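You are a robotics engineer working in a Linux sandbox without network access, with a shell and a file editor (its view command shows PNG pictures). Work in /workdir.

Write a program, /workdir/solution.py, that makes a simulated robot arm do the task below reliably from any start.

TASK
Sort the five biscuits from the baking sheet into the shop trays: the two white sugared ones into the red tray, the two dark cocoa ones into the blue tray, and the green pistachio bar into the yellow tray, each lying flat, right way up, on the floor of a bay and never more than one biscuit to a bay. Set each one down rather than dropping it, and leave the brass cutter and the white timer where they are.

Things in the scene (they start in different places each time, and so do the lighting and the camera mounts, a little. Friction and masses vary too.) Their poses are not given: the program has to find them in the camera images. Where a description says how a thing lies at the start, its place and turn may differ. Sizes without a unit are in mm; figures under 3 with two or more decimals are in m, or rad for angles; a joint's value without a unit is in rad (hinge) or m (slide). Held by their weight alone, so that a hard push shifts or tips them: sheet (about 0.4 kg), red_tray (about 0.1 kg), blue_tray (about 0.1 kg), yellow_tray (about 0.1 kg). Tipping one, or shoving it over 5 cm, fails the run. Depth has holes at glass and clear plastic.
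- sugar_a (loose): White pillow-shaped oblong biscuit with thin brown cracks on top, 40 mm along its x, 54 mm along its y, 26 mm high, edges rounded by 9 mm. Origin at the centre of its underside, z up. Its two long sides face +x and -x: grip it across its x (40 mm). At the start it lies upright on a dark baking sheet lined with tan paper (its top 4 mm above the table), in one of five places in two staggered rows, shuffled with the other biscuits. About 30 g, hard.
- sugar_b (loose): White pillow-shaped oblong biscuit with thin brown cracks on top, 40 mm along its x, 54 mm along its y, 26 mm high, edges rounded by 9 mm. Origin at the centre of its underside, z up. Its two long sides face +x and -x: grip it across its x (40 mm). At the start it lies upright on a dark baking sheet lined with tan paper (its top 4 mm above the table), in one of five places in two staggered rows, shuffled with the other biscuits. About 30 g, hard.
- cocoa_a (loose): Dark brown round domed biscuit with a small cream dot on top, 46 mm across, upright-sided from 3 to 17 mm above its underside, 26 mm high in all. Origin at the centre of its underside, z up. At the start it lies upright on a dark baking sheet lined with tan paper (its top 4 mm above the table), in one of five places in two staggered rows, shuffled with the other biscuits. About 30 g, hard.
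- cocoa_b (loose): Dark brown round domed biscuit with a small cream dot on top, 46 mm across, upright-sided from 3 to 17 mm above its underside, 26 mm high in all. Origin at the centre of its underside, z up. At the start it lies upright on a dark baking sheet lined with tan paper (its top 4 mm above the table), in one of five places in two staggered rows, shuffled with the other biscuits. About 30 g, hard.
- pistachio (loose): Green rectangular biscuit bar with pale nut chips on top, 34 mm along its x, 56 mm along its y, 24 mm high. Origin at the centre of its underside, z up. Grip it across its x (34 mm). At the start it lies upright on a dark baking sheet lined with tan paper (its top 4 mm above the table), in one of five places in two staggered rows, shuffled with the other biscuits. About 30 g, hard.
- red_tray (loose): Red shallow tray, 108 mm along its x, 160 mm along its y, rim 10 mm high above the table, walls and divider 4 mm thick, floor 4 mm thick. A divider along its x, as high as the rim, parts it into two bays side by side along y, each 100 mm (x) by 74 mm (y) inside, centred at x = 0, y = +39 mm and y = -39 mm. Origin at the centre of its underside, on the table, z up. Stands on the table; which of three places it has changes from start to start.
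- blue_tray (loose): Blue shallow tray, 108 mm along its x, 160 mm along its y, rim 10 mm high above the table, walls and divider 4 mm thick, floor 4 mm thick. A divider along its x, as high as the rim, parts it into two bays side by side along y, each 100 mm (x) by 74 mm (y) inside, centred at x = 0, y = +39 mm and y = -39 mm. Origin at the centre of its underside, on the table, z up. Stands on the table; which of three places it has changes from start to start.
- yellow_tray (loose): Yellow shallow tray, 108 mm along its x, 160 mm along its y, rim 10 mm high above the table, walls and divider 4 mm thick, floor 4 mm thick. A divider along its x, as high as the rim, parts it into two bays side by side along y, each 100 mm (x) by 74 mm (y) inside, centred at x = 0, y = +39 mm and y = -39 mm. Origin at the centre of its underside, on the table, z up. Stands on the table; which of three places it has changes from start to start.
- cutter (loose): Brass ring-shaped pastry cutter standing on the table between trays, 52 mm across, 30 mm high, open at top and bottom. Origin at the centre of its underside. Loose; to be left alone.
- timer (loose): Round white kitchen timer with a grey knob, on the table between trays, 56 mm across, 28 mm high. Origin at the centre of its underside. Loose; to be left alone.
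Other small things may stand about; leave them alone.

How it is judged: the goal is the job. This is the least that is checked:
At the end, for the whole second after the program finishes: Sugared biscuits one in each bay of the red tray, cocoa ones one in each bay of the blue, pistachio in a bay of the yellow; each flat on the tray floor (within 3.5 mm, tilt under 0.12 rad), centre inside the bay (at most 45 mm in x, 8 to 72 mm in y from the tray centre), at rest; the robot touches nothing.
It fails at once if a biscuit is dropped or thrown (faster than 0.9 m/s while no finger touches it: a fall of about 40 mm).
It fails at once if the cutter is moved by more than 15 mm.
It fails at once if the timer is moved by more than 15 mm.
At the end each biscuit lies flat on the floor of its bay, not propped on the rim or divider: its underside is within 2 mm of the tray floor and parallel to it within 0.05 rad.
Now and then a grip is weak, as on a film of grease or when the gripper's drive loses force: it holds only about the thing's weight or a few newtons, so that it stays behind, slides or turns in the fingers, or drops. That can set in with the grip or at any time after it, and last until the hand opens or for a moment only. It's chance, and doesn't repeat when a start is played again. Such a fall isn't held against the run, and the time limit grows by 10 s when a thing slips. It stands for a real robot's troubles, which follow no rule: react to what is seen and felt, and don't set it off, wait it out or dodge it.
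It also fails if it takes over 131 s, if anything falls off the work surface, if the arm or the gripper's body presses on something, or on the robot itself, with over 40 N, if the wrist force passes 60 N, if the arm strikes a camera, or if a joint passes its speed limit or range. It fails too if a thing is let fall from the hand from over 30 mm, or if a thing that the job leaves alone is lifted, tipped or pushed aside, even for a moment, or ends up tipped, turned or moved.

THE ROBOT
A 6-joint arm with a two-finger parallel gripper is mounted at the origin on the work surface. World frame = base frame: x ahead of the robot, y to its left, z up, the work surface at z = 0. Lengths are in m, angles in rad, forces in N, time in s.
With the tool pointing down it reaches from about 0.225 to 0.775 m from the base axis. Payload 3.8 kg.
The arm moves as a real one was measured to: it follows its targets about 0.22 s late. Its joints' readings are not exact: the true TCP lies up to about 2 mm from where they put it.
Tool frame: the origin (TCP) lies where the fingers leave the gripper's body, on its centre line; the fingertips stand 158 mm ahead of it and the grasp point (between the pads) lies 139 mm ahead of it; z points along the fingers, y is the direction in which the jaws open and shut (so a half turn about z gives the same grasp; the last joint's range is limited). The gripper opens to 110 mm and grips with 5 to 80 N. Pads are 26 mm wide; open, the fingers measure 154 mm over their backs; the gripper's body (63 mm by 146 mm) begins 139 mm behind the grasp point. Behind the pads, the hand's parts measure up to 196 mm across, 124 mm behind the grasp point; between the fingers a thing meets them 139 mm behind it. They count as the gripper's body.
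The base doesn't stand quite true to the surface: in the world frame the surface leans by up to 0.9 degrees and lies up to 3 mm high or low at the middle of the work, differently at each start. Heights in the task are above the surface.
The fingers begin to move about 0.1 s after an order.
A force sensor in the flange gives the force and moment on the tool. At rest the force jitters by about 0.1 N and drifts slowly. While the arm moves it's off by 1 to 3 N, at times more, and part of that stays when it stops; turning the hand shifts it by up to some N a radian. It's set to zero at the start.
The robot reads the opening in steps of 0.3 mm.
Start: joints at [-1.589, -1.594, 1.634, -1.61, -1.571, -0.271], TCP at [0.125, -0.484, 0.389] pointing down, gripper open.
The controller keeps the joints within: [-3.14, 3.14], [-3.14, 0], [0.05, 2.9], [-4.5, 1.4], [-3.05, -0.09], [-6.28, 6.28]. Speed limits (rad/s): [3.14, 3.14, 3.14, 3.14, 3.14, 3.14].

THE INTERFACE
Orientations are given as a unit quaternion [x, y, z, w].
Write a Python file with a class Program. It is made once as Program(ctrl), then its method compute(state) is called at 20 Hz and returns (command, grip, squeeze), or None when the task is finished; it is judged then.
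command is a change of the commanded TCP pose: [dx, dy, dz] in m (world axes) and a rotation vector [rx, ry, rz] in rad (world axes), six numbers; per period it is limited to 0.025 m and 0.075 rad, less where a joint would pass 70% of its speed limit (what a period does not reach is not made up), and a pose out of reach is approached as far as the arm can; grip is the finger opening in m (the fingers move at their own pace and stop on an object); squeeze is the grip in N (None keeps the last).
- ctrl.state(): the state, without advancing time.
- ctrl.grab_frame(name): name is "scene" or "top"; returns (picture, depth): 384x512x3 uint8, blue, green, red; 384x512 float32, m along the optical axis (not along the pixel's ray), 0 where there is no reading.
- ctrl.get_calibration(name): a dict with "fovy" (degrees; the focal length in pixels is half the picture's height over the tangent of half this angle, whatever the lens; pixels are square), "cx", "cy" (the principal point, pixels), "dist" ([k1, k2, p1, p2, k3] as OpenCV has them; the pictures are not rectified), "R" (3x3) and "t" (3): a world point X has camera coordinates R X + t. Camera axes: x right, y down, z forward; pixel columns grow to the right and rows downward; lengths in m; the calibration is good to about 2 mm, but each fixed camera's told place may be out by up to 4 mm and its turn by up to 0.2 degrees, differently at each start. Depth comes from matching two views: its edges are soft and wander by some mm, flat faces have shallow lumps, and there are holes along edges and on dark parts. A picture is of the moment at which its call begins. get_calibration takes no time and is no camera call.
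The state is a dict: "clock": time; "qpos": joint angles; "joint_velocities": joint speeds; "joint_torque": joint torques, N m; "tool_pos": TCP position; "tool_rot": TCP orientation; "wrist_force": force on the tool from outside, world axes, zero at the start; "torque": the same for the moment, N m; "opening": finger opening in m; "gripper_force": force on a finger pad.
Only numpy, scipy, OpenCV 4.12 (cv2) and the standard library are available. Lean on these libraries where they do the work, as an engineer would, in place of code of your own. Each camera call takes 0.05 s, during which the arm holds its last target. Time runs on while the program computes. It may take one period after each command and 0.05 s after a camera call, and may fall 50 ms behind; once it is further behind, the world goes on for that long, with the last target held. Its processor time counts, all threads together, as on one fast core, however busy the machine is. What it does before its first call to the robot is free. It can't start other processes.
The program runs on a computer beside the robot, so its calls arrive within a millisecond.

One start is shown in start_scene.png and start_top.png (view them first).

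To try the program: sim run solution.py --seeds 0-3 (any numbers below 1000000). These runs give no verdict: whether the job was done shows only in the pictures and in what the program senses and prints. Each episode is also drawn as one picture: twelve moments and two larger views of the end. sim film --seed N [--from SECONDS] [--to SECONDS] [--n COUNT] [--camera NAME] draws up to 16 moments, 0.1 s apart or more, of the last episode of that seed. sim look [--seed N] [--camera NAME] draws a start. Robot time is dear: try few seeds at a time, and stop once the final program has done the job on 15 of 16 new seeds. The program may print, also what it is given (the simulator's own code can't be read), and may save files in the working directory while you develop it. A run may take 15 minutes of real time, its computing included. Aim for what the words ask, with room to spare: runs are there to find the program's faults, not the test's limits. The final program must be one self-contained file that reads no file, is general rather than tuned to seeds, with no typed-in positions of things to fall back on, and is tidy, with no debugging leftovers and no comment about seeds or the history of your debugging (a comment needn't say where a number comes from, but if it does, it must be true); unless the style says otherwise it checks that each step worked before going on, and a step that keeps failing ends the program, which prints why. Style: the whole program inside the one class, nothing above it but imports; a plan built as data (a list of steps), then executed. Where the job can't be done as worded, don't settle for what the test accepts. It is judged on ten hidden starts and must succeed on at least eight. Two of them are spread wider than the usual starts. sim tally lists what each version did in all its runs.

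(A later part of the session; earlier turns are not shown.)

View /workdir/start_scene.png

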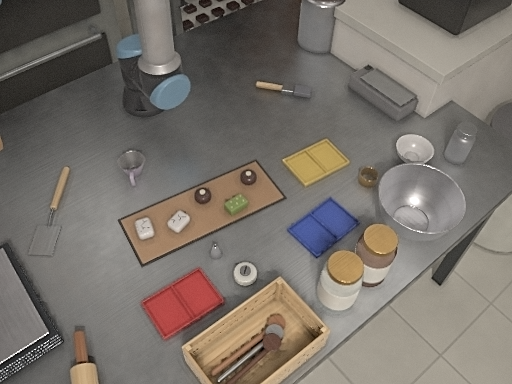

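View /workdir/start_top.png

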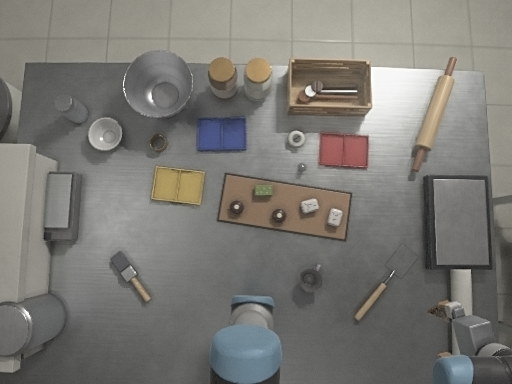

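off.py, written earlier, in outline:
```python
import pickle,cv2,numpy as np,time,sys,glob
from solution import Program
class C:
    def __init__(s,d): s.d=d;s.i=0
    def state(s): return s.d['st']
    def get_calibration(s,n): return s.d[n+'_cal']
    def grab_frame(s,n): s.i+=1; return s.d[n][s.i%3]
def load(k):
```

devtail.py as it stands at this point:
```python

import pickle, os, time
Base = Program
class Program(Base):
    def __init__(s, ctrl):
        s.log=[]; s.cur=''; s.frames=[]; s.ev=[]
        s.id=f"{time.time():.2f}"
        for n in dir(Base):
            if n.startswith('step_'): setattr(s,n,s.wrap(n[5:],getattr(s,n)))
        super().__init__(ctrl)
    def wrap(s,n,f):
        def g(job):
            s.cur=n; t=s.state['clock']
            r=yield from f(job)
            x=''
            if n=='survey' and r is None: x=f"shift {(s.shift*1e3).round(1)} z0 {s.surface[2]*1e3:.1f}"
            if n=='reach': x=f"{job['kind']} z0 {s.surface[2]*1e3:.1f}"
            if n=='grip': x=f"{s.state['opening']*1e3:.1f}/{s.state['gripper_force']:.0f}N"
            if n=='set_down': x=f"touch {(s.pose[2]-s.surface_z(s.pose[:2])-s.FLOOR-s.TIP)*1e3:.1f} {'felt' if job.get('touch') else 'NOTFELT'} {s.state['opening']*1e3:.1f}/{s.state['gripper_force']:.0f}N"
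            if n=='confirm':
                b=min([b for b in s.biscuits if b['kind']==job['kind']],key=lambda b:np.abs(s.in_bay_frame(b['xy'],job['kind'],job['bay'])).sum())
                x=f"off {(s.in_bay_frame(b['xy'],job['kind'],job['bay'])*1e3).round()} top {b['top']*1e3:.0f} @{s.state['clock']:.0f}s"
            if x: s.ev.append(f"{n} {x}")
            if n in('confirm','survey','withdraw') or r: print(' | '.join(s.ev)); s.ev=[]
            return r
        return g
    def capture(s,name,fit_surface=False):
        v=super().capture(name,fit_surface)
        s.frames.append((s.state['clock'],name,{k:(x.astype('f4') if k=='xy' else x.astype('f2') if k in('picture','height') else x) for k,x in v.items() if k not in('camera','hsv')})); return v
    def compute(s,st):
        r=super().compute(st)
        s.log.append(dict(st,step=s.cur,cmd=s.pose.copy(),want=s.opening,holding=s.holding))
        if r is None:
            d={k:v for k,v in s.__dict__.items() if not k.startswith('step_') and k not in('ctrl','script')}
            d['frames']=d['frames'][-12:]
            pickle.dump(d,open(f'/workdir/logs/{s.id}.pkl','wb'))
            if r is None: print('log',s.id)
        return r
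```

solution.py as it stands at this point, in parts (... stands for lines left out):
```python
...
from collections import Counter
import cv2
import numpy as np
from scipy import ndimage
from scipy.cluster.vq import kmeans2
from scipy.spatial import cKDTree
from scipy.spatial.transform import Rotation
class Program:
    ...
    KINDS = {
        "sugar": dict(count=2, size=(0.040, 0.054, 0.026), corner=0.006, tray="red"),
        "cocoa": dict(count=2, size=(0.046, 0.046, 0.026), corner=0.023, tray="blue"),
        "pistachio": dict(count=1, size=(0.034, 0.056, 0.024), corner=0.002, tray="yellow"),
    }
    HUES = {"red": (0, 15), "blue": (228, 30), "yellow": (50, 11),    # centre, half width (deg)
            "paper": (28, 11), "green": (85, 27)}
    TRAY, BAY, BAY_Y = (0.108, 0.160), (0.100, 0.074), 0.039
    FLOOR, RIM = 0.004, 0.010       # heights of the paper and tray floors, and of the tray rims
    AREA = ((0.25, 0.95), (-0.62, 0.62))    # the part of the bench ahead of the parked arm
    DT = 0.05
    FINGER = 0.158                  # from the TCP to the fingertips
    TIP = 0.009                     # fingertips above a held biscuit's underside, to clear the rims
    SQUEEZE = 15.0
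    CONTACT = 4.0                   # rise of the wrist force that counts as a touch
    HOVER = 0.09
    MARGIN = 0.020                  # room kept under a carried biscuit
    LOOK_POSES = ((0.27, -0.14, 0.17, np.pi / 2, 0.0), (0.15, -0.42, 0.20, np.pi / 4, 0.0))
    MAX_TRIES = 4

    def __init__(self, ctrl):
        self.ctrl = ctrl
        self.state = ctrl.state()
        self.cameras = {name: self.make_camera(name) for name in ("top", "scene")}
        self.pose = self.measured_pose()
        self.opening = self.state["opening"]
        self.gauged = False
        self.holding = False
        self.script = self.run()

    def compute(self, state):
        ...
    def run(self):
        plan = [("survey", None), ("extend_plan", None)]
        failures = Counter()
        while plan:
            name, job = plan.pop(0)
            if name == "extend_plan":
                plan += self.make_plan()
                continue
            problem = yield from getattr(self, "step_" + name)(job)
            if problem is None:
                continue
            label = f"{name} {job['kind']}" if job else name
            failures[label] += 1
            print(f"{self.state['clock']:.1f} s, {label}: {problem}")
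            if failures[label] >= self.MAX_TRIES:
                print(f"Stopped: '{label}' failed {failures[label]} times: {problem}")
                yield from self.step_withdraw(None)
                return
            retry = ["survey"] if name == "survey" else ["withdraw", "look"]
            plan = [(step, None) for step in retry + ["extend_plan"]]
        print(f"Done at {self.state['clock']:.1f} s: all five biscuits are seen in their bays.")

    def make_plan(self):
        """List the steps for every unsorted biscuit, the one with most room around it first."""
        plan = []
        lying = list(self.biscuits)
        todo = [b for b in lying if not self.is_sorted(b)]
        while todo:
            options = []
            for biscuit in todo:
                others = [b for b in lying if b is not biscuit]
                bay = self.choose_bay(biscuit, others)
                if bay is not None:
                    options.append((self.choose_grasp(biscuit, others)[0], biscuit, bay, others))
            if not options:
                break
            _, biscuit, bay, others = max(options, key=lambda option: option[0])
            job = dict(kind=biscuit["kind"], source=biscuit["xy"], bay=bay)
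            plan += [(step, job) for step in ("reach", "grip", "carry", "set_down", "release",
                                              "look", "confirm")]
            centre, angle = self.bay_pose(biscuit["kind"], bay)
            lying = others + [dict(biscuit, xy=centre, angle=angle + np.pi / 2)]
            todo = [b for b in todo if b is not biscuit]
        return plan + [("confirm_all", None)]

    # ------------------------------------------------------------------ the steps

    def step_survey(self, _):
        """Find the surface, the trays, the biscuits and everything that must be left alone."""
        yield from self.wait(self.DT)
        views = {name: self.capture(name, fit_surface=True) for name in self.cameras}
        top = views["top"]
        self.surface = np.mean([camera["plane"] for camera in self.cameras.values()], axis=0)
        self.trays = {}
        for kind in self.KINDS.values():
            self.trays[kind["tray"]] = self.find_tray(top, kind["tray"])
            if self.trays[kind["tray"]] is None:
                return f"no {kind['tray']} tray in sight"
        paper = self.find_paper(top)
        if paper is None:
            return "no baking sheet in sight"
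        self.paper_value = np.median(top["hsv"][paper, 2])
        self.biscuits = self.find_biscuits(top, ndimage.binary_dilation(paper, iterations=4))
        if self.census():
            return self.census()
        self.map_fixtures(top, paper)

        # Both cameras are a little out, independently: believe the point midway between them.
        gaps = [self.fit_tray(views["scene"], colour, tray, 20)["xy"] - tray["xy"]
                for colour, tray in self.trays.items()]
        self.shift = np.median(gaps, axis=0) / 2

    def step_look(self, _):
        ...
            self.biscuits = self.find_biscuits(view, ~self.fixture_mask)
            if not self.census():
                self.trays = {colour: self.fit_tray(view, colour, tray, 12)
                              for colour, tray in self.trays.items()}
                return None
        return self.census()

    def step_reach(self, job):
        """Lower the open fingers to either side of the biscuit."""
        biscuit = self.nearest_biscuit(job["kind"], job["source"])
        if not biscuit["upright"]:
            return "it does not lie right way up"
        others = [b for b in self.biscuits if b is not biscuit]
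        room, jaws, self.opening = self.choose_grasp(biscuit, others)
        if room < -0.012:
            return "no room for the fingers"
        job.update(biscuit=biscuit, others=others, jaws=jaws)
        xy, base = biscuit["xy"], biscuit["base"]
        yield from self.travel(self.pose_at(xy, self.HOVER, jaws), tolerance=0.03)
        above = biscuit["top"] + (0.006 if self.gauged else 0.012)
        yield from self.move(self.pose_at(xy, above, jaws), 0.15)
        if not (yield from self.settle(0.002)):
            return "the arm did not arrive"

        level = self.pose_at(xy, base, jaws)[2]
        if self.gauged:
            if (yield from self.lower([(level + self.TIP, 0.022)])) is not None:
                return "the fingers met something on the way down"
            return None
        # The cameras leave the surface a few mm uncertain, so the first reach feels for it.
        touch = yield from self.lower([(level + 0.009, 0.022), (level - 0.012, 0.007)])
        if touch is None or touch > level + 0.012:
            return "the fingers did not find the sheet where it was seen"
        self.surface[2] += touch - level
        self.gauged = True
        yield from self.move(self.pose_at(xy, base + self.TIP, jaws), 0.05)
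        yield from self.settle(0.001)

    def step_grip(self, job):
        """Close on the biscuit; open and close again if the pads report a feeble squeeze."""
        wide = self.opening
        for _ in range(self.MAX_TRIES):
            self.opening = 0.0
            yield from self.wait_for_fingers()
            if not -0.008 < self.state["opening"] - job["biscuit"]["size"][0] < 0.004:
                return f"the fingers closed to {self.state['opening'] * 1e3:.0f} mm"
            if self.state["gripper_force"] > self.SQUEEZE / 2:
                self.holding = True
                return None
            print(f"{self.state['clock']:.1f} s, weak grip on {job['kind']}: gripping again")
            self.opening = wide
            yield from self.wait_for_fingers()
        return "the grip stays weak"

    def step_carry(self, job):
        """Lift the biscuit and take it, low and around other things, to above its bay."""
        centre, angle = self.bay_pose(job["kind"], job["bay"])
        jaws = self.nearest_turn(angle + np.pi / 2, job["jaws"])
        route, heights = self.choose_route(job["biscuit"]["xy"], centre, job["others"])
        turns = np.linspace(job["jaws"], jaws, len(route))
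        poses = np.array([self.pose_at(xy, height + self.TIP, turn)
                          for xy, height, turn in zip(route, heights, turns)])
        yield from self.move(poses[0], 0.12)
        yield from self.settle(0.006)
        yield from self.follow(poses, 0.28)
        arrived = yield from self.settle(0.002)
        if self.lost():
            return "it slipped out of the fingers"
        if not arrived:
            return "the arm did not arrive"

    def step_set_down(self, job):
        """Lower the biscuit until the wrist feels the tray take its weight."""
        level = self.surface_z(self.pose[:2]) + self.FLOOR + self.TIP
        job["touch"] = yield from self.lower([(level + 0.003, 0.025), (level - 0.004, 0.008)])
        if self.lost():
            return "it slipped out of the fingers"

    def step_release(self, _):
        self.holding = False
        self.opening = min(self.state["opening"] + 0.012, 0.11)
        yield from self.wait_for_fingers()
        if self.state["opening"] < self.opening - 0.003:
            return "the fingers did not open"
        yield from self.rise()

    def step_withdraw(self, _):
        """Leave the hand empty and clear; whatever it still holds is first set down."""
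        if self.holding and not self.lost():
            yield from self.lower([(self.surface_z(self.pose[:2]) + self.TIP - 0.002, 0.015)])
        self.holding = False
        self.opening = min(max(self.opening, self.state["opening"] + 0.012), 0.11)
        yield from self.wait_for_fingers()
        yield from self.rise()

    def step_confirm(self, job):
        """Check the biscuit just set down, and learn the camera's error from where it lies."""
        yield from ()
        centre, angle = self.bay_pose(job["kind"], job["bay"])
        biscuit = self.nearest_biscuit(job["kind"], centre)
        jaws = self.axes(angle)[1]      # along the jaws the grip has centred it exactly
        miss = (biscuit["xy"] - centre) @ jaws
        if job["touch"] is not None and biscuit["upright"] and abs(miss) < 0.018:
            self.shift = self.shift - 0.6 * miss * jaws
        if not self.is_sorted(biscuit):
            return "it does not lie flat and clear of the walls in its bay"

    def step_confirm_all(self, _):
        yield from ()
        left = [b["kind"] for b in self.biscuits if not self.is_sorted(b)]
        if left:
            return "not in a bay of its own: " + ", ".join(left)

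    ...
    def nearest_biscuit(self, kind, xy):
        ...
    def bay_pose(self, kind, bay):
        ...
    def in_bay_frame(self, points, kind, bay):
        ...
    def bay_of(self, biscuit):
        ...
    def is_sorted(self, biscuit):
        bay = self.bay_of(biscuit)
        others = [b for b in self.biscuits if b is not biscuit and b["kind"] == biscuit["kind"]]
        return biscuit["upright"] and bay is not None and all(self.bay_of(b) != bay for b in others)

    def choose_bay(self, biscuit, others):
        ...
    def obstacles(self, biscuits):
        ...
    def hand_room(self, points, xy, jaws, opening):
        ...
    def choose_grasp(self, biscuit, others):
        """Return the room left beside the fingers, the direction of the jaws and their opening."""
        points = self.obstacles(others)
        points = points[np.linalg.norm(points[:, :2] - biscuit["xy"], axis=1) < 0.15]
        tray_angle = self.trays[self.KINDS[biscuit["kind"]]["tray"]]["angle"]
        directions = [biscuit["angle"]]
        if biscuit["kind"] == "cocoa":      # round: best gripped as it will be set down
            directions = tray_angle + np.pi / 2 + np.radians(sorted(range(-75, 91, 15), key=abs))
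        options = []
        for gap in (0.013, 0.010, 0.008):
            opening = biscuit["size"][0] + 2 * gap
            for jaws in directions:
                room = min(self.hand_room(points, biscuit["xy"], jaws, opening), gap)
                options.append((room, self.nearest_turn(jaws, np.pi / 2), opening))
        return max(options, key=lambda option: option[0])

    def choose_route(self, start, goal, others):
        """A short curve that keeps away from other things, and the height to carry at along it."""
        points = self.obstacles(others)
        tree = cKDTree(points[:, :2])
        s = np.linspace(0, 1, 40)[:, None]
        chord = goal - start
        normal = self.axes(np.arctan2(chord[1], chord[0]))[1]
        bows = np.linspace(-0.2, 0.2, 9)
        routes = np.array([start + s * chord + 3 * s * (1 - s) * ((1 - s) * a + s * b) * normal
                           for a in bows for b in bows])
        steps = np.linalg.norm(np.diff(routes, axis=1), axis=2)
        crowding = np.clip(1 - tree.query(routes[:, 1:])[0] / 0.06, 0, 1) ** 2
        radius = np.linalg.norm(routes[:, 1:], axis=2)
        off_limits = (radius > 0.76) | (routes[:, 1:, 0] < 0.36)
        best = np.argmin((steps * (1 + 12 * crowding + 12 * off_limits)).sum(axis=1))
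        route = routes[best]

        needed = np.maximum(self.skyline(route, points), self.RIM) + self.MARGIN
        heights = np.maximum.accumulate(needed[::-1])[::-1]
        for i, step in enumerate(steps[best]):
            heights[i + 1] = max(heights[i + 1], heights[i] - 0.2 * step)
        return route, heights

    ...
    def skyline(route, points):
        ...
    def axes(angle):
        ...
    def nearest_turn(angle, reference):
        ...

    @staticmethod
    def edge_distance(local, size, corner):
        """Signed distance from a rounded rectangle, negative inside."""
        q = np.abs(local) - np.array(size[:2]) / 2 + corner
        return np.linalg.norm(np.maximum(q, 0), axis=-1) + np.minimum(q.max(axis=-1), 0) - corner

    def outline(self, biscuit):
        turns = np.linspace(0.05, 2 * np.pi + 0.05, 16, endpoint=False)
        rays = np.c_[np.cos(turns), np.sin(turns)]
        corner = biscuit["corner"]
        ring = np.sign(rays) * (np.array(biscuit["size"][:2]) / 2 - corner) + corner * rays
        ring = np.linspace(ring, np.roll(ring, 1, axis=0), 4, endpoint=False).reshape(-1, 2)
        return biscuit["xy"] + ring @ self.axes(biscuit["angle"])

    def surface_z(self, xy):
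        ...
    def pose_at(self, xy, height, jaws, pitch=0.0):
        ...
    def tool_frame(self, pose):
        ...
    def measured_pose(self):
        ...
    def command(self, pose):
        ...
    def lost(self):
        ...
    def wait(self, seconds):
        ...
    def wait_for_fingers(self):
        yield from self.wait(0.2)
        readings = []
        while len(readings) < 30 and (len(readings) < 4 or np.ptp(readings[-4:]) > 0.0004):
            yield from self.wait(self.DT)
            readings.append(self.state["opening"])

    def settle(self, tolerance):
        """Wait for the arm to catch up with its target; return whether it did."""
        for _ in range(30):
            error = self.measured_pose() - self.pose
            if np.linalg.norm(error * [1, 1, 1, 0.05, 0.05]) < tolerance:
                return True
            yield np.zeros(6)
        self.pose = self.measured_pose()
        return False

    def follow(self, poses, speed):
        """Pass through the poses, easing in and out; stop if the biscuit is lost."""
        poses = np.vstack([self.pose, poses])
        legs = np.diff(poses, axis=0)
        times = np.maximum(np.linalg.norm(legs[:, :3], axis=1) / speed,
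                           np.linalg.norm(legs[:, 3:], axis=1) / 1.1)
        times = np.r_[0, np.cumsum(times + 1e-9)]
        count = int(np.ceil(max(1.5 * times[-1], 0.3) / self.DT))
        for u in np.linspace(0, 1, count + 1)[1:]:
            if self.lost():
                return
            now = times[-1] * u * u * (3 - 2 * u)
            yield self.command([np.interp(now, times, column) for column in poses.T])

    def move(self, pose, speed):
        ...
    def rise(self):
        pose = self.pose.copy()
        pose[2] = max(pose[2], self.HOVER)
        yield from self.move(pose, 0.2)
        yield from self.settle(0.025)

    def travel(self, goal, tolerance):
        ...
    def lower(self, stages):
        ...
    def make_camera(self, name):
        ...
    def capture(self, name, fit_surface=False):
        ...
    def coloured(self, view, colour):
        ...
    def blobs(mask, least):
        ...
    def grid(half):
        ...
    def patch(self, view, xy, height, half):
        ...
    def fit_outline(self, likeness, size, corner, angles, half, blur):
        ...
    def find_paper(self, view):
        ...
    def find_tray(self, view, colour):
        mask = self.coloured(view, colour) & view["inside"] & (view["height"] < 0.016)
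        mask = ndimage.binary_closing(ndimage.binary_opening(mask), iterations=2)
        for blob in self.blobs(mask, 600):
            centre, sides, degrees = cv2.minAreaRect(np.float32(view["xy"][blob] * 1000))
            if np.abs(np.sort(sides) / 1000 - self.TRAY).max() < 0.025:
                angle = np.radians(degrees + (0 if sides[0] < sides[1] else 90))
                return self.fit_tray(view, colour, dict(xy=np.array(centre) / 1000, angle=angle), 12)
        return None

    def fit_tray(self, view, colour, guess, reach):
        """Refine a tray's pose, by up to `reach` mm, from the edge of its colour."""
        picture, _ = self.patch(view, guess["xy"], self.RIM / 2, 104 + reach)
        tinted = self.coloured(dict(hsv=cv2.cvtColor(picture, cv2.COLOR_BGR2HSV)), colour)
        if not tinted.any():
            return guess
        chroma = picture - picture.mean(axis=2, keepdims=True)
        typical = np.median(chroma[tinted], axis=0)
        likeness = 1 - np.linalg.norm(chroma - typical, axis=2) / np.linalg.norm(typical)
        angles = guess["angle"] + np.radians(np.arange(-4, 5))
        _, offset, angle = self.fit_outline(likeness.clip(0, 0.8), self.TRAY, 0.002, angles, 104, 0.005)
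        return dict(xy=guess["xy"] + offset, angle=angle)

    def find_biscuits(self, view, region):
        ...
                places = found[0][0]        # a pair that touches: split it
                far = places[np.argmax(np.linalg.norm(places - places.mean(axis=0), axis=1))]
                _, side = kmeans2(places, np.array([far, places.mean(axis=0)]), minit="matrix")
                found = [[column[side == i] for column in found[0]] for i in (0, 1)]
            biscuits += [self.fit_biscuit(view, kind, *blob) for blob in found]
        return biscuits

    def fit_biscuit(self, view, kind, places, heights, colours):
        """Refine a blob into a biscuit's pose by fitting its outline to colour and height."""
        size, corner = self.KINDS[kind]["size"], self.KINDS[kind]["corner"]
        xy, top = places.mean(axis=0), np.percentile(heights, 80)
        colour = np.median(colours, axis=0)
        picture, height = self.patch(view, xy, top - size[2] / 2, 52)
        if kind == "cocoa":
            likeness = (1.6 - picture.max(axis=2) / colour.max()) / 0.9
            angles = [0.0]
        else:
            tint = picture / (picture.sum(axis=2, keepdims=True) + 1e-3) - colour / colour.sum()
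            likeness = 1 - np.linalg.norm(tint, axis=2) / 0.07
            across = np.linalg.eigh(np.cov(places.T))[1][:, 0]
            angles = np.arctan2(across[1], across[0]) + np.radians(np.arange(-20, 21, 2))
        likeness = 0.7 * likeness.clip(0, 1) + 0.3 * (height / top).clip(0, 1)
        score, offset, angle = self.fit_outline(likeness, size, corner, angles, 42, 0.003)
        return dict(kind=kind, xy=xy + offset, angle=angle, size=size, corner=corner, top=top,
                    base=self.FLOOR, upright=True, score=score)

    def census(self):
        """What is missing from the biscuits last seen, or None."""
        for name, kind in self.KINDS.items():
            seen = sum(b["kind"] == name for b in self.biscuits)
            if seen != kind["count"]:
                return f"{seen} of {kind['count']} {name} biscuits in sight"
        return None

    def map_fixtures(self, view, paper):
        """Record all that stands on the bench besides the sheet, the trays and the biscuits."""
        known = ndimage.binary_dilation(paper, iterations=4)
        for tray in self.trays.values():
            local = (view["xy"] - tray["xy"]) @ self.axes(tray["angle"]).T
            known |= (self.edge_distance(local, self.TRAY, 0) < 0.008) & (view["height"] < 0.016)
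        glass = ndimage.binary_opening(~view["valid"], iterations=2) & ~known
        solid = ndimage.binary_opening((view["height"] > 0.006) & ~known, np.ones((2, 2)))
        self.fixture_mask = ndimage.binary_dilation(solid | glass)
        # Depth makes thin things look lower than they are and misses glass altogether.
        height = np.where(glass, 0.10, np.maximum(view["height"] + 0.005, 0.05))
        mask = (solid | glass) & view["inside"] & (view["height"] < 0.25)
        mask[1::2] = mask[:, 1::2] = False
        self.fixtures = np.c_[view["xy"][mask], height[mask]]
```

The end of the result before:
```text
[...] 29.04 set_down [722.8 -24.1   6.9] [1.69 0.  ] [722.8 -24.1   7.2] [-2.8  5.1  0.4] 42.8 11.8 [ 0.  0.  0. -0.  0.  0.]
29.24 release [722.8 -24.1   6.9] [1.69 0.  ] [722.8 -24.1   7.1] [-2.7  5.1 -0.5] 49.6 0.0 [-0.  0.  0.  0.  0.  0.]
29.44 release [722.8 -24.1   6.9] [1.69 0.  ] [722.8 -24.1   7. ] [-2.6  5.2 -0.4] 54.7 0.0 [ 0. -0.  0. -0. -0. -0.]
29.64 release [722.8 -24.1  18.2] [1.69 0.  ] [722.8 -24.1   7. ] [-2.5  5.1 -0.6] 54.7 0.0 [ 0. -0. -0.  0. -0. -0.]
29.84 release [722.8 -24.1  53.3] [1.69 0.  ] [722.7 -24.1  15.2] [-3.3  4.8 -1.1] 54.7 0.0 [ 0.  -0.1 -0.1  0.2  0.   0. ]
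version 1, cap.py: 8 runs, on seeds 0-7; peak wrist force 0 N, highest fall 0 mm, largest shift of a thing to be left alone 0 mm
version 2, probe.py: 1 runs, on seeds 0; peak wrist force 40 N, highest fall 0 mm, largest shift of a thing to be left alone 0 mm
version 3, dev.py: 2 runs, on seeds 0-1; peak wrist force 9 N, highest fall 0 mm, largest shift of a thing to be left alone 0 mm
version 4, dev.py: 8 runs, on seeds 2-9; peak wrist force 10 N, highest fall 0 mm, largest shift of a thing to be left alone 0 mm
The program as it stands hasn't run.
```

```bash
cd /workdir; cat > ik.py <<'E'
import numpy as np,pickle
from scipy.spatial.transform import Rotation as Ro
from scipy.optimize import least_squares
d=[.1625,0,0,.1333,.0997,.0996];a=[0,-.425,-.3922,0,0,0];al=[np.pi/2,0,0,np.pi/2,-np.pi/2,0]
def fk(q):
    T=np.diag([-1.,-1,1,1]);o=[]
    for i in range(6):
        c,s,ca,sa=np.cos(q[i]),np.sin(q[i]),np.cos(al[i]),np.sin(al[i])
        T=T@np.array([[c,-s*ca,s*sa,a[i]*c],[s,c*ca,-c*sa,a[i]*s],[0,sa,ca,d[i]],[0,0,0,1]]);o.append(T)
    return o
log=pickle.load(open('logs/1799221368.16.pkl','rb'))['log']
for l in log[0],log[300],log[600]:
    T=fk(l['qpos'])[-1];W=np.eye(4);W[:3,:3]=Ro.from_quat(l['tool_rot']).as_matrix();W[:3,3]=l['tool_pos'];X=np.linalg.inv(T)@W;print(X[:3,3].round(4))
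def ik(p,j,pi,q):
    R=Ro.from_euler('ZYX',[j+np.pi/2,pi,np.pi]);t=p-R.apply([0,0,.158])
    def f(q):
        T=fk(q)[-1]@X;return np.r_[T[:3,3]-t,(Ro.from_matrix(T[:3,:3])*R.inv()).as_rotvec()]
    r=least_squares(f,q);return r.x,r.cost
for p in([.42,0,.015],[.5,0,.015],[.56,0,.015]):
  for j in(0,.3,-.3):
    for sg in(1,-1):
        q=ik(np.array(p),j,0,np.array([-.3,-1.5,2,-2,-1.57,1.2]))[0];mx=0
        for pi in np.radians(np.arange(3,67,3))*sg:
            n,c=ik(np.array(p),j,pi,q);mx=max(mx,abs(n-q).max()/np.radians(3));q=n
        print(p[0],j,sg,q.round(2),'rate',round(mx,1),c<1e-8,[o[:3,3].round(2).tolist() for o in fk(q)[2:]])
E
python3 ik.py
```

```text
[-0.0006 -0.0003  0.0834]
[0.0002 0.0007 0.0833]
[-0.0006 -0.0004  0.0833]
0.42 0 1 [ 0.38 -1.08  2.03 -1.83 -2.58  2.35] rate 1.4 True [[0.4, 0.16, 0.22], [0.35, 0.28, 0.22], [0.42, 0.31, 0.15], [0.42, 0.22, 0.11]]
0.42 0 -1 [-0.9  -1.08  1.94 -1.38 -0.96  0.31] rate 0.9 True [[0.28, -0.36, 0.24], [0.39, -0.27, 0.24], [0.42, -0.31, 0.15], [0.42, -0.22, 0.11]]
0.42 0.3 1 [ 0.43 -1.13  2.32 -2.48 -2.7   1.89] rate 1.3 True [[0.3, 0.14, 0.18], [0.24, 0.26, 0.18], [0.33, 0.3, 0.15], [0.35, 0.21, 0.11]]
0.42 0.3 -1 [-0.75 -0.96  1.71 -1.22 -1.1   0.23] rate 0.9 True [[0.39, -0.36, 0.24], [0.48, -0.27, 0.24], [0.51, -0.3, 0.15], [0.48, -0.21, 0.11]]
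0.42 -0.3 1 [ 0.3  -0.97  1.77 -1.47 -2.42  2.61] rate 1.3 True [[0.49, 0.15, 0.23], [0.45, 0.28, 0.23], [0.51, 0.3, 0.15], [0.48, 0.21, 0.11]]
0.42 -0.3 -1 [-1.04 -1.22  2.19 -1.56 -0.83  0.42] rate 1.0 True [[0.18, -0.32, 0.24], [0.3, -0.25, 0.24], [0.33, -0.3, 0.15], [0.35, -0.21, 0.11]]
0.5 0 1 [ 0.33 -0.97  1.84 -1.82 -2.61  2.27] rate 1.4 True [[0.47, 0.16, 0.21], [0.42, 0.29, 0.21], [0.5, 0.31, 0.15], [0.5, 0.22, 0.11]]
0.5 0 -1 [-0.79 -0.97  1.75 -1.34 -0.87  0.39] rate 1.0 True [[0.37, -0.37, 0.24], [0.46, -0.27, 0.24], [0.5, -0.31, 0.15], [0.5, -0.22, 0.11]]
0.5 0.3 1 [ 0.36 -1.02  2.16 -2.57 -2.72  1.73] rate 1.1 True [[0.36, 0.14, 0.17], [0.32, 0.26, 0.17], [0.41, 0.3, 0.15], [0.43, 0.21, 0.11]]
0.5 0.3 -1 [-0.67 -0.83  1.47 -1.14 -1.03  0.27] rate 1.0 True [[0.47, -0.37, 0.24], [0.55, -0.27, 0.24], [0.59, -0.3, 0.15], [0.56, -0.21, 0.11]]
0.5 -0.3 1 [ 0.26 -0.84  1.53 -1.39 -2.45  2.57] rate 1.4 True [[0.56, 0.15, 0.23], [0.53, 0.28, 0.23], [0.59, 0.3, 0.15], [0.56, 0.21, 0.11]]
0.5 -0.3 -1 [-0.9  -1.12  2.04 -1.59 -0.71  0.54] rate 1.2 True [[0.26, -0.33, 0.23], [0.37, -0.25, 0.23], [0.41, -0.3, 0.15], [0.43, -0.21, 0.11]]
0.56 0 1 [ 0.3  -0.88  1.68 -1.79 -2.63  2.22] rate 1.4 True [[0.52, 0.16, 0.21], [0.48, 0.29, 0.21], [0.56, 0.31, 0.15], [0.56, 0.22, 0.11]]
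0.56 0 -1 [-0.72 -0.88  1.58 -1.3  -0.81  0.44] rate 1.1 True [[0.43, -0.37, 0.24], [0.52, -0.27, 0.24], [0.56, -0.31, 0.15], [0.56, -0.22, 0.11]]
0.56 0.3 1 [ 0.32 -0.93  2.01 -2.6  -2.72  1.63] rate 1.0 True [[0.42, 0.14, 0.16], [0.37, 0.27, 0.16], [0.47, 0.3, 0.15], [0.49, 0.21, 0.11]]
0.56 0.3 -1 [-0.62 -0.72  1.26 -1.05 -0.98  0.3 ] rate 1.1 True [[0.53, -0.38, 0.24], [0.61, -0.27, 0.24], [0.65, -0.3, 0.15], [0.62, -0.21, 0.11]]
0.56 -0.3 1 [ 0.24 -0.74  1.33 -1.31 -2.47  2.55] rate 1.4 True [[0.62, 0.15, 0.23], [0.59, 0.28, 0.23], [0.65, 0.3, 0.15], [0.62, 0.21, 0.11]]
0.56 -0.3 -1 [-0.81 -1.03  1.9  -1.61 -0.65  0.63] rate 1.3 True [[0.32, -0.34, 0.23], [0.42, -0.25, 0.23], [0.47, -0.3, 0.15], [0.49, -0.21, 0.11]]
```

```bash
cd /workdir; cp solution.py v1.py; python3 - <<'E'
s=open('solution.py').read()
def rep(a,b):
    global s
    assert s.count(a)==1,(s.count(a),a); s=s.replace(a,b)
def span(a,b,new):
    global s
    i=s.index(a);j=s.index(b,i);s=s[:i]+new+s[j:]

rep('''    MAX_TRIES = 4
''','''    TILT = np.radians(66)           # pitch of the hand for righting a tumbled biscuit
    TURNING_ZONE = ((0.42, 0.56), (-0.12, 0.12))    # where the arm can tilt the hand both ways
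    MAX_TRIES = 4

    # The steps of each kind of job. The last three jobs right a biscuit that has tumbled.
    RECIPES = {
        "sort": ("reach", "grip", "carry", "set_down", "release", "look", "confirm_sorted"),
        "lay": ("reach", "grip", "carry", "tip_over", "release", "look", "confirm_turned"),
        "stage": ("reach", "grip", "carry", "set_down", "release", "look", "confirm_turned"),
        "flip": ("reach", "grip", "tip_over", "release", "look", "confirm_turned"),
    }
''')
rep('''        self.holding = False
        self.script''','''        self.holding = False
        self.marks = {}             # per kind, the contrast of the markings on an upright top
        self.fallen = set()         # the kinds of which a biscuit may have tumbled
        self.script''')
rep('''            problem = yield from getattr(self, "step_" + name)(job)
            if problem is None:
                continue
''','''            problem = yield from getattr(self, "step_" + name)(job)
            if problem is None:
                continue
            if job:
                self.fallen.add(job["kind"])
''')
span('    def make_plan','    # ------------------------------------------------------------------ the steps','''    def make_plan(self):
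        """List the steps for the unsorted biscuits, the one with most room around it first."""
        plan = []
        lying = list(self.biscuits)
        todo = [b for b in lying if not self.is_sorted(b)]
        while todo:
            options = []
            for biscuit in todo:
                others = [b for b in lying if b is not biscuit]
                bay = self.choose_bay(biscuit, others)
                if bay is not None and biscuit["lie"] == "upright":
                    options.append((self.choose_grasp(biscuit, others)[0], biscuit, bay, others))
            if not options:
                break
            _, biscuit, bay, others = max(options, key=lambda option: option[0])
            job = dict(recipe="sort", kind=biscuit["kind"], source=biscuit["xy"], bay=bay)
            plan += [(step, job) for step in self.RECIPES["sort"]]
            centre, angle = self.bay_pose(biscuit["kind"], bay)
            lying = others + [dict(biscuit, xy=centre, angle=angle + np.pi / 2)]
            todo = [b for b in todo if b is not biscuit]

        # A tumbled biscuit waits until the sheet is clear; how it then lies decides what follows.
        for biscuit in todo:
            if biscuit["lie"] != "upright":
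                others = [b for b in lying if b is not biscuit]
                recipe = ("lay" if biscuit["lie"] == "on edge" else
                          "flip" if self.can_flip(biscuit, others) else "stage")
                job = dict(recipe=recipe, kind=biscuit["kind"], source=biscuit["xy"],
                           spot=self.choose_turning_spot(others))
                return plan + [(step, job) for step in self.RECIPES[recipe]] + [("extend_plan", None)]
        return plan + [("confirm_all", None)]

''')
rep('''        self.biscuits = self.find_biscuits(top, ndimage.binary_dilation(paper, iterations=4))
        if self.census():
            return self.census()
''','''        self.sheet = self.rectangle(top["xy"][paper])
        self.biscuits = self.find_biscuits(top, ndimage.binary_dilation(paper, iterations=4))
        if self.census():
            return self.census()
        self.marks = {kind: min(b["marks"] for b in self.biscuits if b["kind"] == kind)
                      for kind in self.KINDS}
''')
span('    def step_reach','    def step_grip','''    def step_reach(self, job):
        """Lower the open fingers to either side of the biscuit."""
        biscuit = self.nearest_biscuit(job["kind"], job["source"])
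        others = [b for b in self.biscuits if b is not biscuit]
        if job["recipe"] == "sort" and biscuit["lie"] != "upright":
            return "it lies " + biscuit["lie"]
        xy, base, pitch, tip = biscuit["xy"], biscuit["base"], 0.0, self.TIP
        if job["recipe"] == "flip":
            biscuit = self.squared_to_arm(biscuit)
            jaws, self.opening = biscuit["angle"], biscuit["size"][0] + 0.024
            xy, pitch, tip = xy + 0.006 * self.axes(jaws)[1], -self.TILT, 0.015
        else:
            room, jaws, self.opening = self.choose_grasp(biscuit, others)
            if room < -0.012:
                return "no room for the fingers"
            if job["recipe"] == "lay":
                tip = biscuit["size"][2] / 2 - 0.007
        job.update(biscuit=biscuit, others=others, jaws=jaws, tip=tip)

        yield from self.travel(self.pose_at(xy, self.HOVER, jaws), tolerance=0.03)
        yield from self.move(self.pose_at(xy, self.HOVER, jaws, pitch), 0.15)
        above = biscuit["top"] + (0.006 if self.gauged and not pitch else 0.014)
        if not (yield from self.arrive(self.pose_at(xy, above, jaws, pitch))):
            return "the arm did not arrive"

        level = self.surface_z(xy) + base
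        if self.gauged:
            touch = yield from self.lower([(level + tip, 0.022)])
            if touch is None:
                return None
            if touch > level + max(tip, self.RIM) + 0.003:
                return "the fingers met something on the way down"
            job["tip"] = touch + 0.002 - level      # a finger stands on a rim: grip from there
        else:
            # The cameras leave the surface a few mm uncertain, so the first reach feels for it.
            touch = yield from self.lower([(level + 0.009, 0.022), (level - 0.012, 0.007)])
            if touch is None or touch > level + 0.012:
                return "the fingers did not find the sheet where it was seen"
            self.surface[2] += touch - level
            self.gauged = True
        yield from self.move(self.pose_at(xy, base + job["tip"], jaws, pitch), 0.05)
        yield from self.settle(0.001)

''')
span('    def step_carry','    def step_release','''    def step_carry(self, job):
        """Lift the biscuit and take it, low and around other things, to above its place."""
        if job["recipe"] == "sort":
            goal, angle = self.bay_pose(job["kind"], job["bay"])
            jaws = self.nearest_turn(angle + np.pi / 2, job["jaws"])
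        else:
            goal, jaws = job["spot"], self.nearest_turn(0.0, job["jaws"])
        route, heights = self.choose_route(job["biscuit"]["xy"], goal, job["others"])
        turns = np.linspace(job["jaws"], jaws, len(route))
        poses = np.array([self.pose_at(xy, height + job["tip"], turn)
                          for xy, height, turn in zip(route, heights, turns)])
        yield from self.move(poses[0], 0.12)
        yield from self.settle(0.006)
        yield from self.follow(poses, 0.28)
        arrived = yield from self.arrive(poses[-1])
        if self.lost():
            return "it slipped out of the fingers"
        if not arrived:
            return "the arm did not arrive"

    def step_set_down(self, job):
        """Lower the biscuit until the wrist feels the floor take its weight."""
        xy = self.pose[:2] - self.shift
        level = self.surface_z(xy) + self.base_at(xy) + job["tip"]
        job["touch"] = yield from self.lower([(level + 0.003, 0.025), (level - 0.003, 0.008)])
        if self.lost():
            return "it slipped out of the fingers"

    def step_tip_over(self, job):
        """Pitch the hand and set the biscuit down past its balance, so that it settles flat."""
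        self.fallen.add(job["kind"])
        xy = self.pose[:2] - self.shift
        level = self.surface_z(xy) + self.base_at(xy)
        yield from self.move(np.r_[self.pose[:2], level + 0.048, self.pose[3:]], 0.12)
        arrived = yield from self.arrive(np.r_[self.pose[:4], self.TILT])
        if arrived:
            yield from self.lower([(level + 0.013, 0.018)])
        if self.lost():
            return "it slipped out of the fingers"
        if not arrived:
            return "the arm did not arrive"

''')
span('    def step_confirm(','    def step_confirm_all','''    def step_confirm_sorted(self, job):
        """Check the biscuit just set down, and learn the camera's error from where it lies."""
        yield from ()
        centre, angle = self.bay_pose(job["kind"], job["bay"])
        biscuit = self.nearest_biscuit(job["kind"], centre)
        jaws = self.axes(angle)[1]      # along the jaws the grip has centred it
        miss = (biscuit["xy"] - centre) @ jaws
        if job["touch"] is not None and biscuit["lie"] == "upright" and abs(miss) < 0.018:
            self.shift = self.shift - 0.6 * miss * jaws
        if not self.is_sorted(biscuit):
            return "it does not lie flat and clear of the walls in its bay"

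    def step_confirm_turned(self, job):
        yield from ()
        biscuit = self.nearest_biscuit(job["kind"], job["source" if job["recipe"] == "flip" else "spot"])
        others = [b for b in self.biscuits if b is not biscuit]
        if biscuit["lie"] == "on edge" or biscuit["lie"] == "upside down" == job["biscuit"]["lie"] and (
                job["recipe"] == "flip" or not self.can_flip(biscuit, others)):
            return "it still lies " + biscuit["lie"]

''')
rep('''        return biscuit["upright"] and bay is not None and all(self.bay_of(b) != bay for b in others)
''','''        alone = all(self.bay_of(b) != bay for b in others)
        return biscuit["lie"] == "upright" and bay is not None and alone
''')
rep('''        if biscuit["kind"] == "cocoa":      # round: best gripped as it will be set down
''','''        if self.is_round(biscuit):          # best gripped as it will be set down
''')
rep("self.nearest_turn(jaws, np.pi / 2), opening","self.nearest_turn(jaws, in_bay), opening")
rep('''        tray_angle = self.trays[self.KINDS[biscuit["kind"]]["tray"]]["angle"]
''','''        tray = self.trays[self.KINDS[biscuit["kind"]]["tray"]]
        in_bay = self.nearest_turn(tray["angle"] + np.pi / 2, np.pi / 2)
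''')
rep("tray_angle + np.pi / 2 + np.radians","in_bay + np.radians")
rep('''    def choose_route(''','''    def turning_room(self, xy, points):
        """The least gap between the obstacle points and a hand tilted to the left or right."""
        ahead, aside = np.abs(points[:, :2] - xy).T
        beside = ahead - np.interp(aside, (0.05, 0.12), (0.06, 0.10))
        under = np.interp(aside, (0.06, 0.14, 0.30, 0.45, 0.46), (0, 0.045, 0.08, 0.12, 1))
        return np.maximum(beside, under - points[:, 2]).min(initial=1.0)

    def choose_turning_spot(self, others):
        """A clear, level place in the turning zone, on the paper if possible."""
        points = self.obstacles(others)
        (x0, x1), (y0, y1) = self.TURNING_ZONE
        spots = np.mgrid[x0:x1:8j, y0:y1:9j].reshape(2, -1).T
        return max(spots, key=lambda xy: 3 * min(self.turning_room(xy, points), 0.01)
                   + min(-self.distance_from(self.sheet, xy), 0.05) / 2 - abs(xy[1]) / 50)

    def can_flip(self, biscuit, others):
        low, high = np.array(self.TURNING_ZONE).T
        return ((biscuit["xy"] > low - 0.03).all() and (biscuit["xy"] < high + 0.03).all()
                and abs(self.squared_to_arm(biscuit)["angle"]) < 0.3
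                and self.turning_room(biscuit["xy"], self.obstacles(others)) > 0)

    def squared_to_arm(self, biscuit):
        """A flat biscuit, described with its x axis along whichever side points most ahead."""
        angle = 0.0 if self.is_round(biscuit) else self.nearest_turn(biscuit["angle"], 0.0)
        x, y, z = biscuit["size"]
        if abs(angle) > np.pi / 4:
            return dict(biscuit, size=(y, x, z), angle=self.nearest_turn(angle + np.pi / 2, 0.0))
        return dict(biscuit, angle=angle)

    def choose_route(''')
rep('''    def outline(self''','''    def distance_from(self, thing, xy):
        return self.edge_distance((xy - thing["xy"]) @ self.axes(thing["angle"]).T, thing["size"], 0)

    @staticmethod
    def rectangle(places):
        """The smallest rectangle around the places, with its x axis along the short side."""
        centre, sides, degrees = cv2.minAreaRect(np.float32(places * 1000))
        return dict(xy=np.array(centre) / 1000, size=np.sort(sides) / 1000,
                    angle=np.radians(degrees + (0 if sides[0] < sides[1] else 90)))

    @staticmethod
    def is_round(biscuit):
        return biscuit["size"][0] == biscuit["size"][1]

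    def base_at(self, xy):
        """The height of what a biscuit would stand on: the paper, a tray or the bare bench."""
        raised = any(self.distance_from(thing, xy) < 0.015
                     for thing in [self.sheet, *self.trays.values()])
        return self.FLOOR if raised else 0.0

    def outline(self''')
span('    def settle(','    def follow(','''    def settle(self, tolerance):
        """Wait for the arm to catch up with its target; return whether it did."""
        for _ in range(20):
            error = self.measured_pose() - self.pose
            if np.linalg.norm(error * [1, 1, 1, 0.05, 0.05]) < tolerance:
                return True
            yield np.zeros(6)
        self.pose = self.measured_pose()
        return False

    def arrive(self, pose):
        """Go to a pose precisely, making up once for anything the controller left out."""
        for _ in range(2):
            yield from self.move(pose, 0.15)
            if (yield from self.settle(0.002)):
                return not self.lost()
        return False

''')
rep('''        times = np.maximum(np.linalg.norm(legs[:, :3], axis=1) / speed,
                           np.linalg.norm(legs[:, 3:], axis=1) / 1.1)
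        times = np.r_[0, np.cumsum(times + 1e-9)]
''','''        if np.abs(legs).max() < 1e-6:
            return
        lengths = np.linalg.norm(legs[:, :3], axis=1)
        turns = np.linalg.norm(legs[:, 3:], axis=1)
        swings = lengths / np.linalg.norm(poses[1:, :2], axis=1)    # the wrist undoes these too
        times = np.max([lengths / speed, turns / 1.1, (turns + swings) / 1.8], axis=0)
        times = np.r_[0, np.cumsum(times + 1e-9)]
''')
rep('''        yield from self.move(pose, 0.2)
        yield from self.settle(0.025)
''','''        yield from self.move(pose, 0.2)
        yield from self.move(np.r_[pose[:4], 0.0], 0.2)
        yield from self.settle(0.025)
''')
rep('''            centre, sides, degrees = cv2.minAreaRect(np.float32(view["xy"][blob] * 1000))
            if np.abs(np.sort(sides) / 1000 - self.TRAY).max() < 0.025:
                angle = np.radians(degrees + (0 if sides[0] < sides[1] else 90))
                return self.fit_tray(view, colour, dict(xy=np.array(centre) / 1000, angle=angle), 12)
''','''            guess = self.rectangle(view["xy"][blob])
            if np.abs(guess["size"] - self.TRAY).max() < 0.025:
                return self.fit_tray(view, colour, guess, 12)
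''')
rep('return dict(xy=guess["xy"] + offset, angle=angle)','return dict(xy=guess["xy"] + offset, angle=angle, size=self.TRAY)')
rep('''            local = (view["xy"] - tray["xy"]) @ self.axes(tray["angle"]).T
            known |= (self.edge_distance(local, self.TRAY, 0) < 0.008) & (view["height"] < 0.016)
''','''            known |= (self.distance_from(tray, view["xy"]) < 0.008) & (view["height"] < 0.016)
''')
span('    def fit_biscuit','    def census','''    def fit_biscuit(self, view, kind, places, heights, colours):
        """Refine a blob into a biscuit's pose by fitting its outline to colour and height."""
        x, y, z = self.KINDS[kind]["size"]
        xy, top = places.mean(axis=0), np.percentile(heights, 80)
        base, colour = self.base_at(xy), np.median(colours, axis=0)
        picture, height = self.patch(view, xy, (top + base) / 2, 52)
        if kind == "cocoa":
            likeness = (1.6 - picture.max(axis=2) / colour.max()) / 0.9
        else:
            tint = picture / (picture.sum(axis=2, keepdims=True) + 1e-3) - colour / colour.sum()
            likeness = 1 - np.linalg.norm(tint, axis=2) / 0.07
        likeness = 0.7 * likeness.clip(0, 1) + 0.3 * (height / top).clip(0, 1)

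        # On its side or end a biscuit's x axis is taken as the one that it can be rolled about.
        lies = [("upright", (x, y, z), self.KINDS[kind]["corner"])]
        if top - base > z + 0.004:
            lies += [("on edge", (y, z, x), 0.005), ("on edge", (x, z, y), 0.005)]
        fits = []
        for lie, size, corner in lies:
            biscuit = dict(kind=kind, lie=lie, size=size, corner=corner, top=top, base=base)
            angles = [0.0] if self.is_round(biscuit) else np.radians(np.arange(0, 180, 3))
            score, offset, angle = self.fit_outline(likeness, size, corner, angles, 42, 0.003)
            score -= min(15 * abs(top - base - size[2]), 0.25)
            fits.append(dict(biscuit, xy=xy + offset, angle=angle, score=score))
        biscuit = max(fits, key=lambda fit: fit["score"])
        biscuit["marks"] = self.markings(view, biscuit)
        if (biscuit["lie"] == "upright" and kind in self.fallen
                and biscuit["marks"] < 0.45 * self.marks[kind]):
            biscuit["lie"] = "upside down"
        return biscuit

    def markings(self, view, biscuit):
        """The contrast of the cracks, chips or dot that only a biscuit's top face has."""
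        picture, _ = self.patch(view, biscuit["xy"], biscuit["top"], 32)
        grey = np.log(picture.mean(axis=2) + 1)
        local = self.grid(32) @ self.axes(biscuit["angle"]).T
        inset = -self.edge_distance(local, biscuit["size"], biscuit["corner"])
        if biscuit["kind"] == "cocoa":
            return np.median(grey[inset > 0.018]) - np.median(grey[(inset > 0.004) & (inset < 0.012)])
        operation = cv2.MORPH_BLACKHAT if biscuit["kind"] == "sugar" else cv2.MORPH_TOPHAT
        spots = cv2.morphologyEx(grey, operation, np.ones((11, 11)))
        return np.percentile(spots[inset > 0.008], 95)

''')
open('solution.py','w').write(s)
s=open('devtail.py').read()
s=s.replace("n=='confirm'","n=='confirm_sorted'").replace("n in('confirm','survey','withdraw')","n in('confirm_sorted','confirm_turned','survey','withdraw')")
s=s.replace("""x=f"{job['kind']} z0 {s.surface[2]*1e3:.1f}\"""","""x=f"{job['recipe']} {job['kind']}\"""")
s=s.replace("top {b['top']*1e3:.0f} @","top {b['top']*1e3:.0f} sc {b['score']:.2f} mk {b['marks']/s.marks[b['kind']]:.2f} @")
s=s.replace("            if x: s.ev","""            if n=='tip_over': x=f"z {(s.pose[2]-s.surface_z(s.pose[:2]))*1e3:.0f} {s.state['opening']*1e3:.1f}/{s.state['gripper_force']:.0f}N"
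            if n=='look' and (job is None or job['recipe']!='sort'): x=' ; '.join(f"{b['kind']} {b['lie']} {(b['xy']*1e3).round()} a{b['angle']:.2f} top {b['top']*1e3:.0f} sc {b['score']:.2f} mk {b['marks']/s.marks[b['kind']]:.2f}" for b in s.biscuits if b['kind'] in s.fallen)+f" @{s.state['clock']:.0f}s"
            if x: s.ev""")
open('devtail.py','w').write(s)
E
cat > off2.py <<'E'
from off import *
for k in range(8):
    p=load(k);print([(b['kind'][0],b['lie'][0],round(b['score'],2),round(float(b['marks']),3)) for b in p.biscuits],p.choose_turning_spot([]),p.turning_room(p.choose_turning_spot([]),p.obstacles([])),len(p.make_plan()))
E
OMP_NUM_THREADS=1 python3 off2.py
```

```text
0 survey None 1.95 [0.5 0.5]
[('p', 'u', np.float32(0.29), 0.164), ('c', 'u', np.float32(0.45), 1.362), ('c', 'u', np.float32(0.52), 1.342), ('s', 'u', np.float32(0.55), 0.23), ('s', 'u', np.float32(0.57), 0.202)] [0.48 0.  ] 0.0229641003049387 36
1 survey None 1.91 [-3.5  1.5]
[('p', 'u', np.float32(0.37), 0.177), ('c', 'u', np.float32(0.47), 1.269), ('c', 'u', np.float32(0.39), 1.294), ('s', 'u', np.float32(0.55), 0.216), ('s', 'u', np.float32(0.58), 0.187)] [0.48 0.  ] 0.05496528677473238 36
2 survey None 1.78 [ 1. -1.]
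[('p', 'u', np.float32(0.31), 0.195), ('c', 'u', np.float32(0.46), 1.292), ('c', 'u', np.float32(0.5), 1.274), ('s', 'u', np.float32(0.6), 0.209), ('s', 'u', np.float32(0.59), 0.151)] [0.5  0.06] 0.013530513413708214 36
3 survey None 2.0 [-1.5  0.5]
[('p', 'u', np.float32(0.35), 0.179), ('c', 'u', np.float32(0.49), 1.272), ('c', 'u', np.float32(0.47), 1.286), ('s', 'u', np.float32(0.49), 0.166), ('s', 'u', np.float32(0.55), 0.186)] [0.44 0.  ] 0.05132754615529357 36
4 survey None 1.92 [0. 1.]
[('p', 'u', np.float32(0.34), 0.184), ('c', 'u', np.float32(0.38), 1.295), ('c', 'u', np.float32(0.38), 1.345), ('s', 'u', np.float32(0.5), 0.251), ('s', 'u', np.float32(0.56), 0.19)] [0.48 0.  ] 0.033451032526871566 36
5 survey None 1.92 [-1.  -0.5]
[('p', 'u', np.float32(0.33), 0.185), ('c', 'u', np.float32(0.47), 1.337), ('c', 'u', np.float32(0.42), 1.289), ('s', 'u', np.float32(0.59), 0.184), ('s', 'u', np.float32(0.55), 0.223)] [0.5 0. ] 0.02187219084724376 36
6 survey None 1.8 [-1. -1.]
[('p', 'u', np.float32(0.29), 0.18), ('c', 'u', np.float32(0.39), 1.118), ('c', 'u', np.float32(0.39), 1.164), ('s', 'u', np.float32(0.43), 0.139), ('s', 'u', np.float32(0.51), 0.224)] [0.5 0. ] 0.017475538654773443 36
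7 survey None 1.77 [-1.5  2.5]
[('p', 'u', np.float32(0.35), 0.168), ('c', 'u', np.float32(0.44), 1.339), ('c', 'u', np.float32(0.42), 1.263), ('s', 'u', np.float32(0.47), 0.222), ('s', 'u', np.float32(0.57), 0.248)] [0.46 0.  ] 0.04141541378324301 36
```

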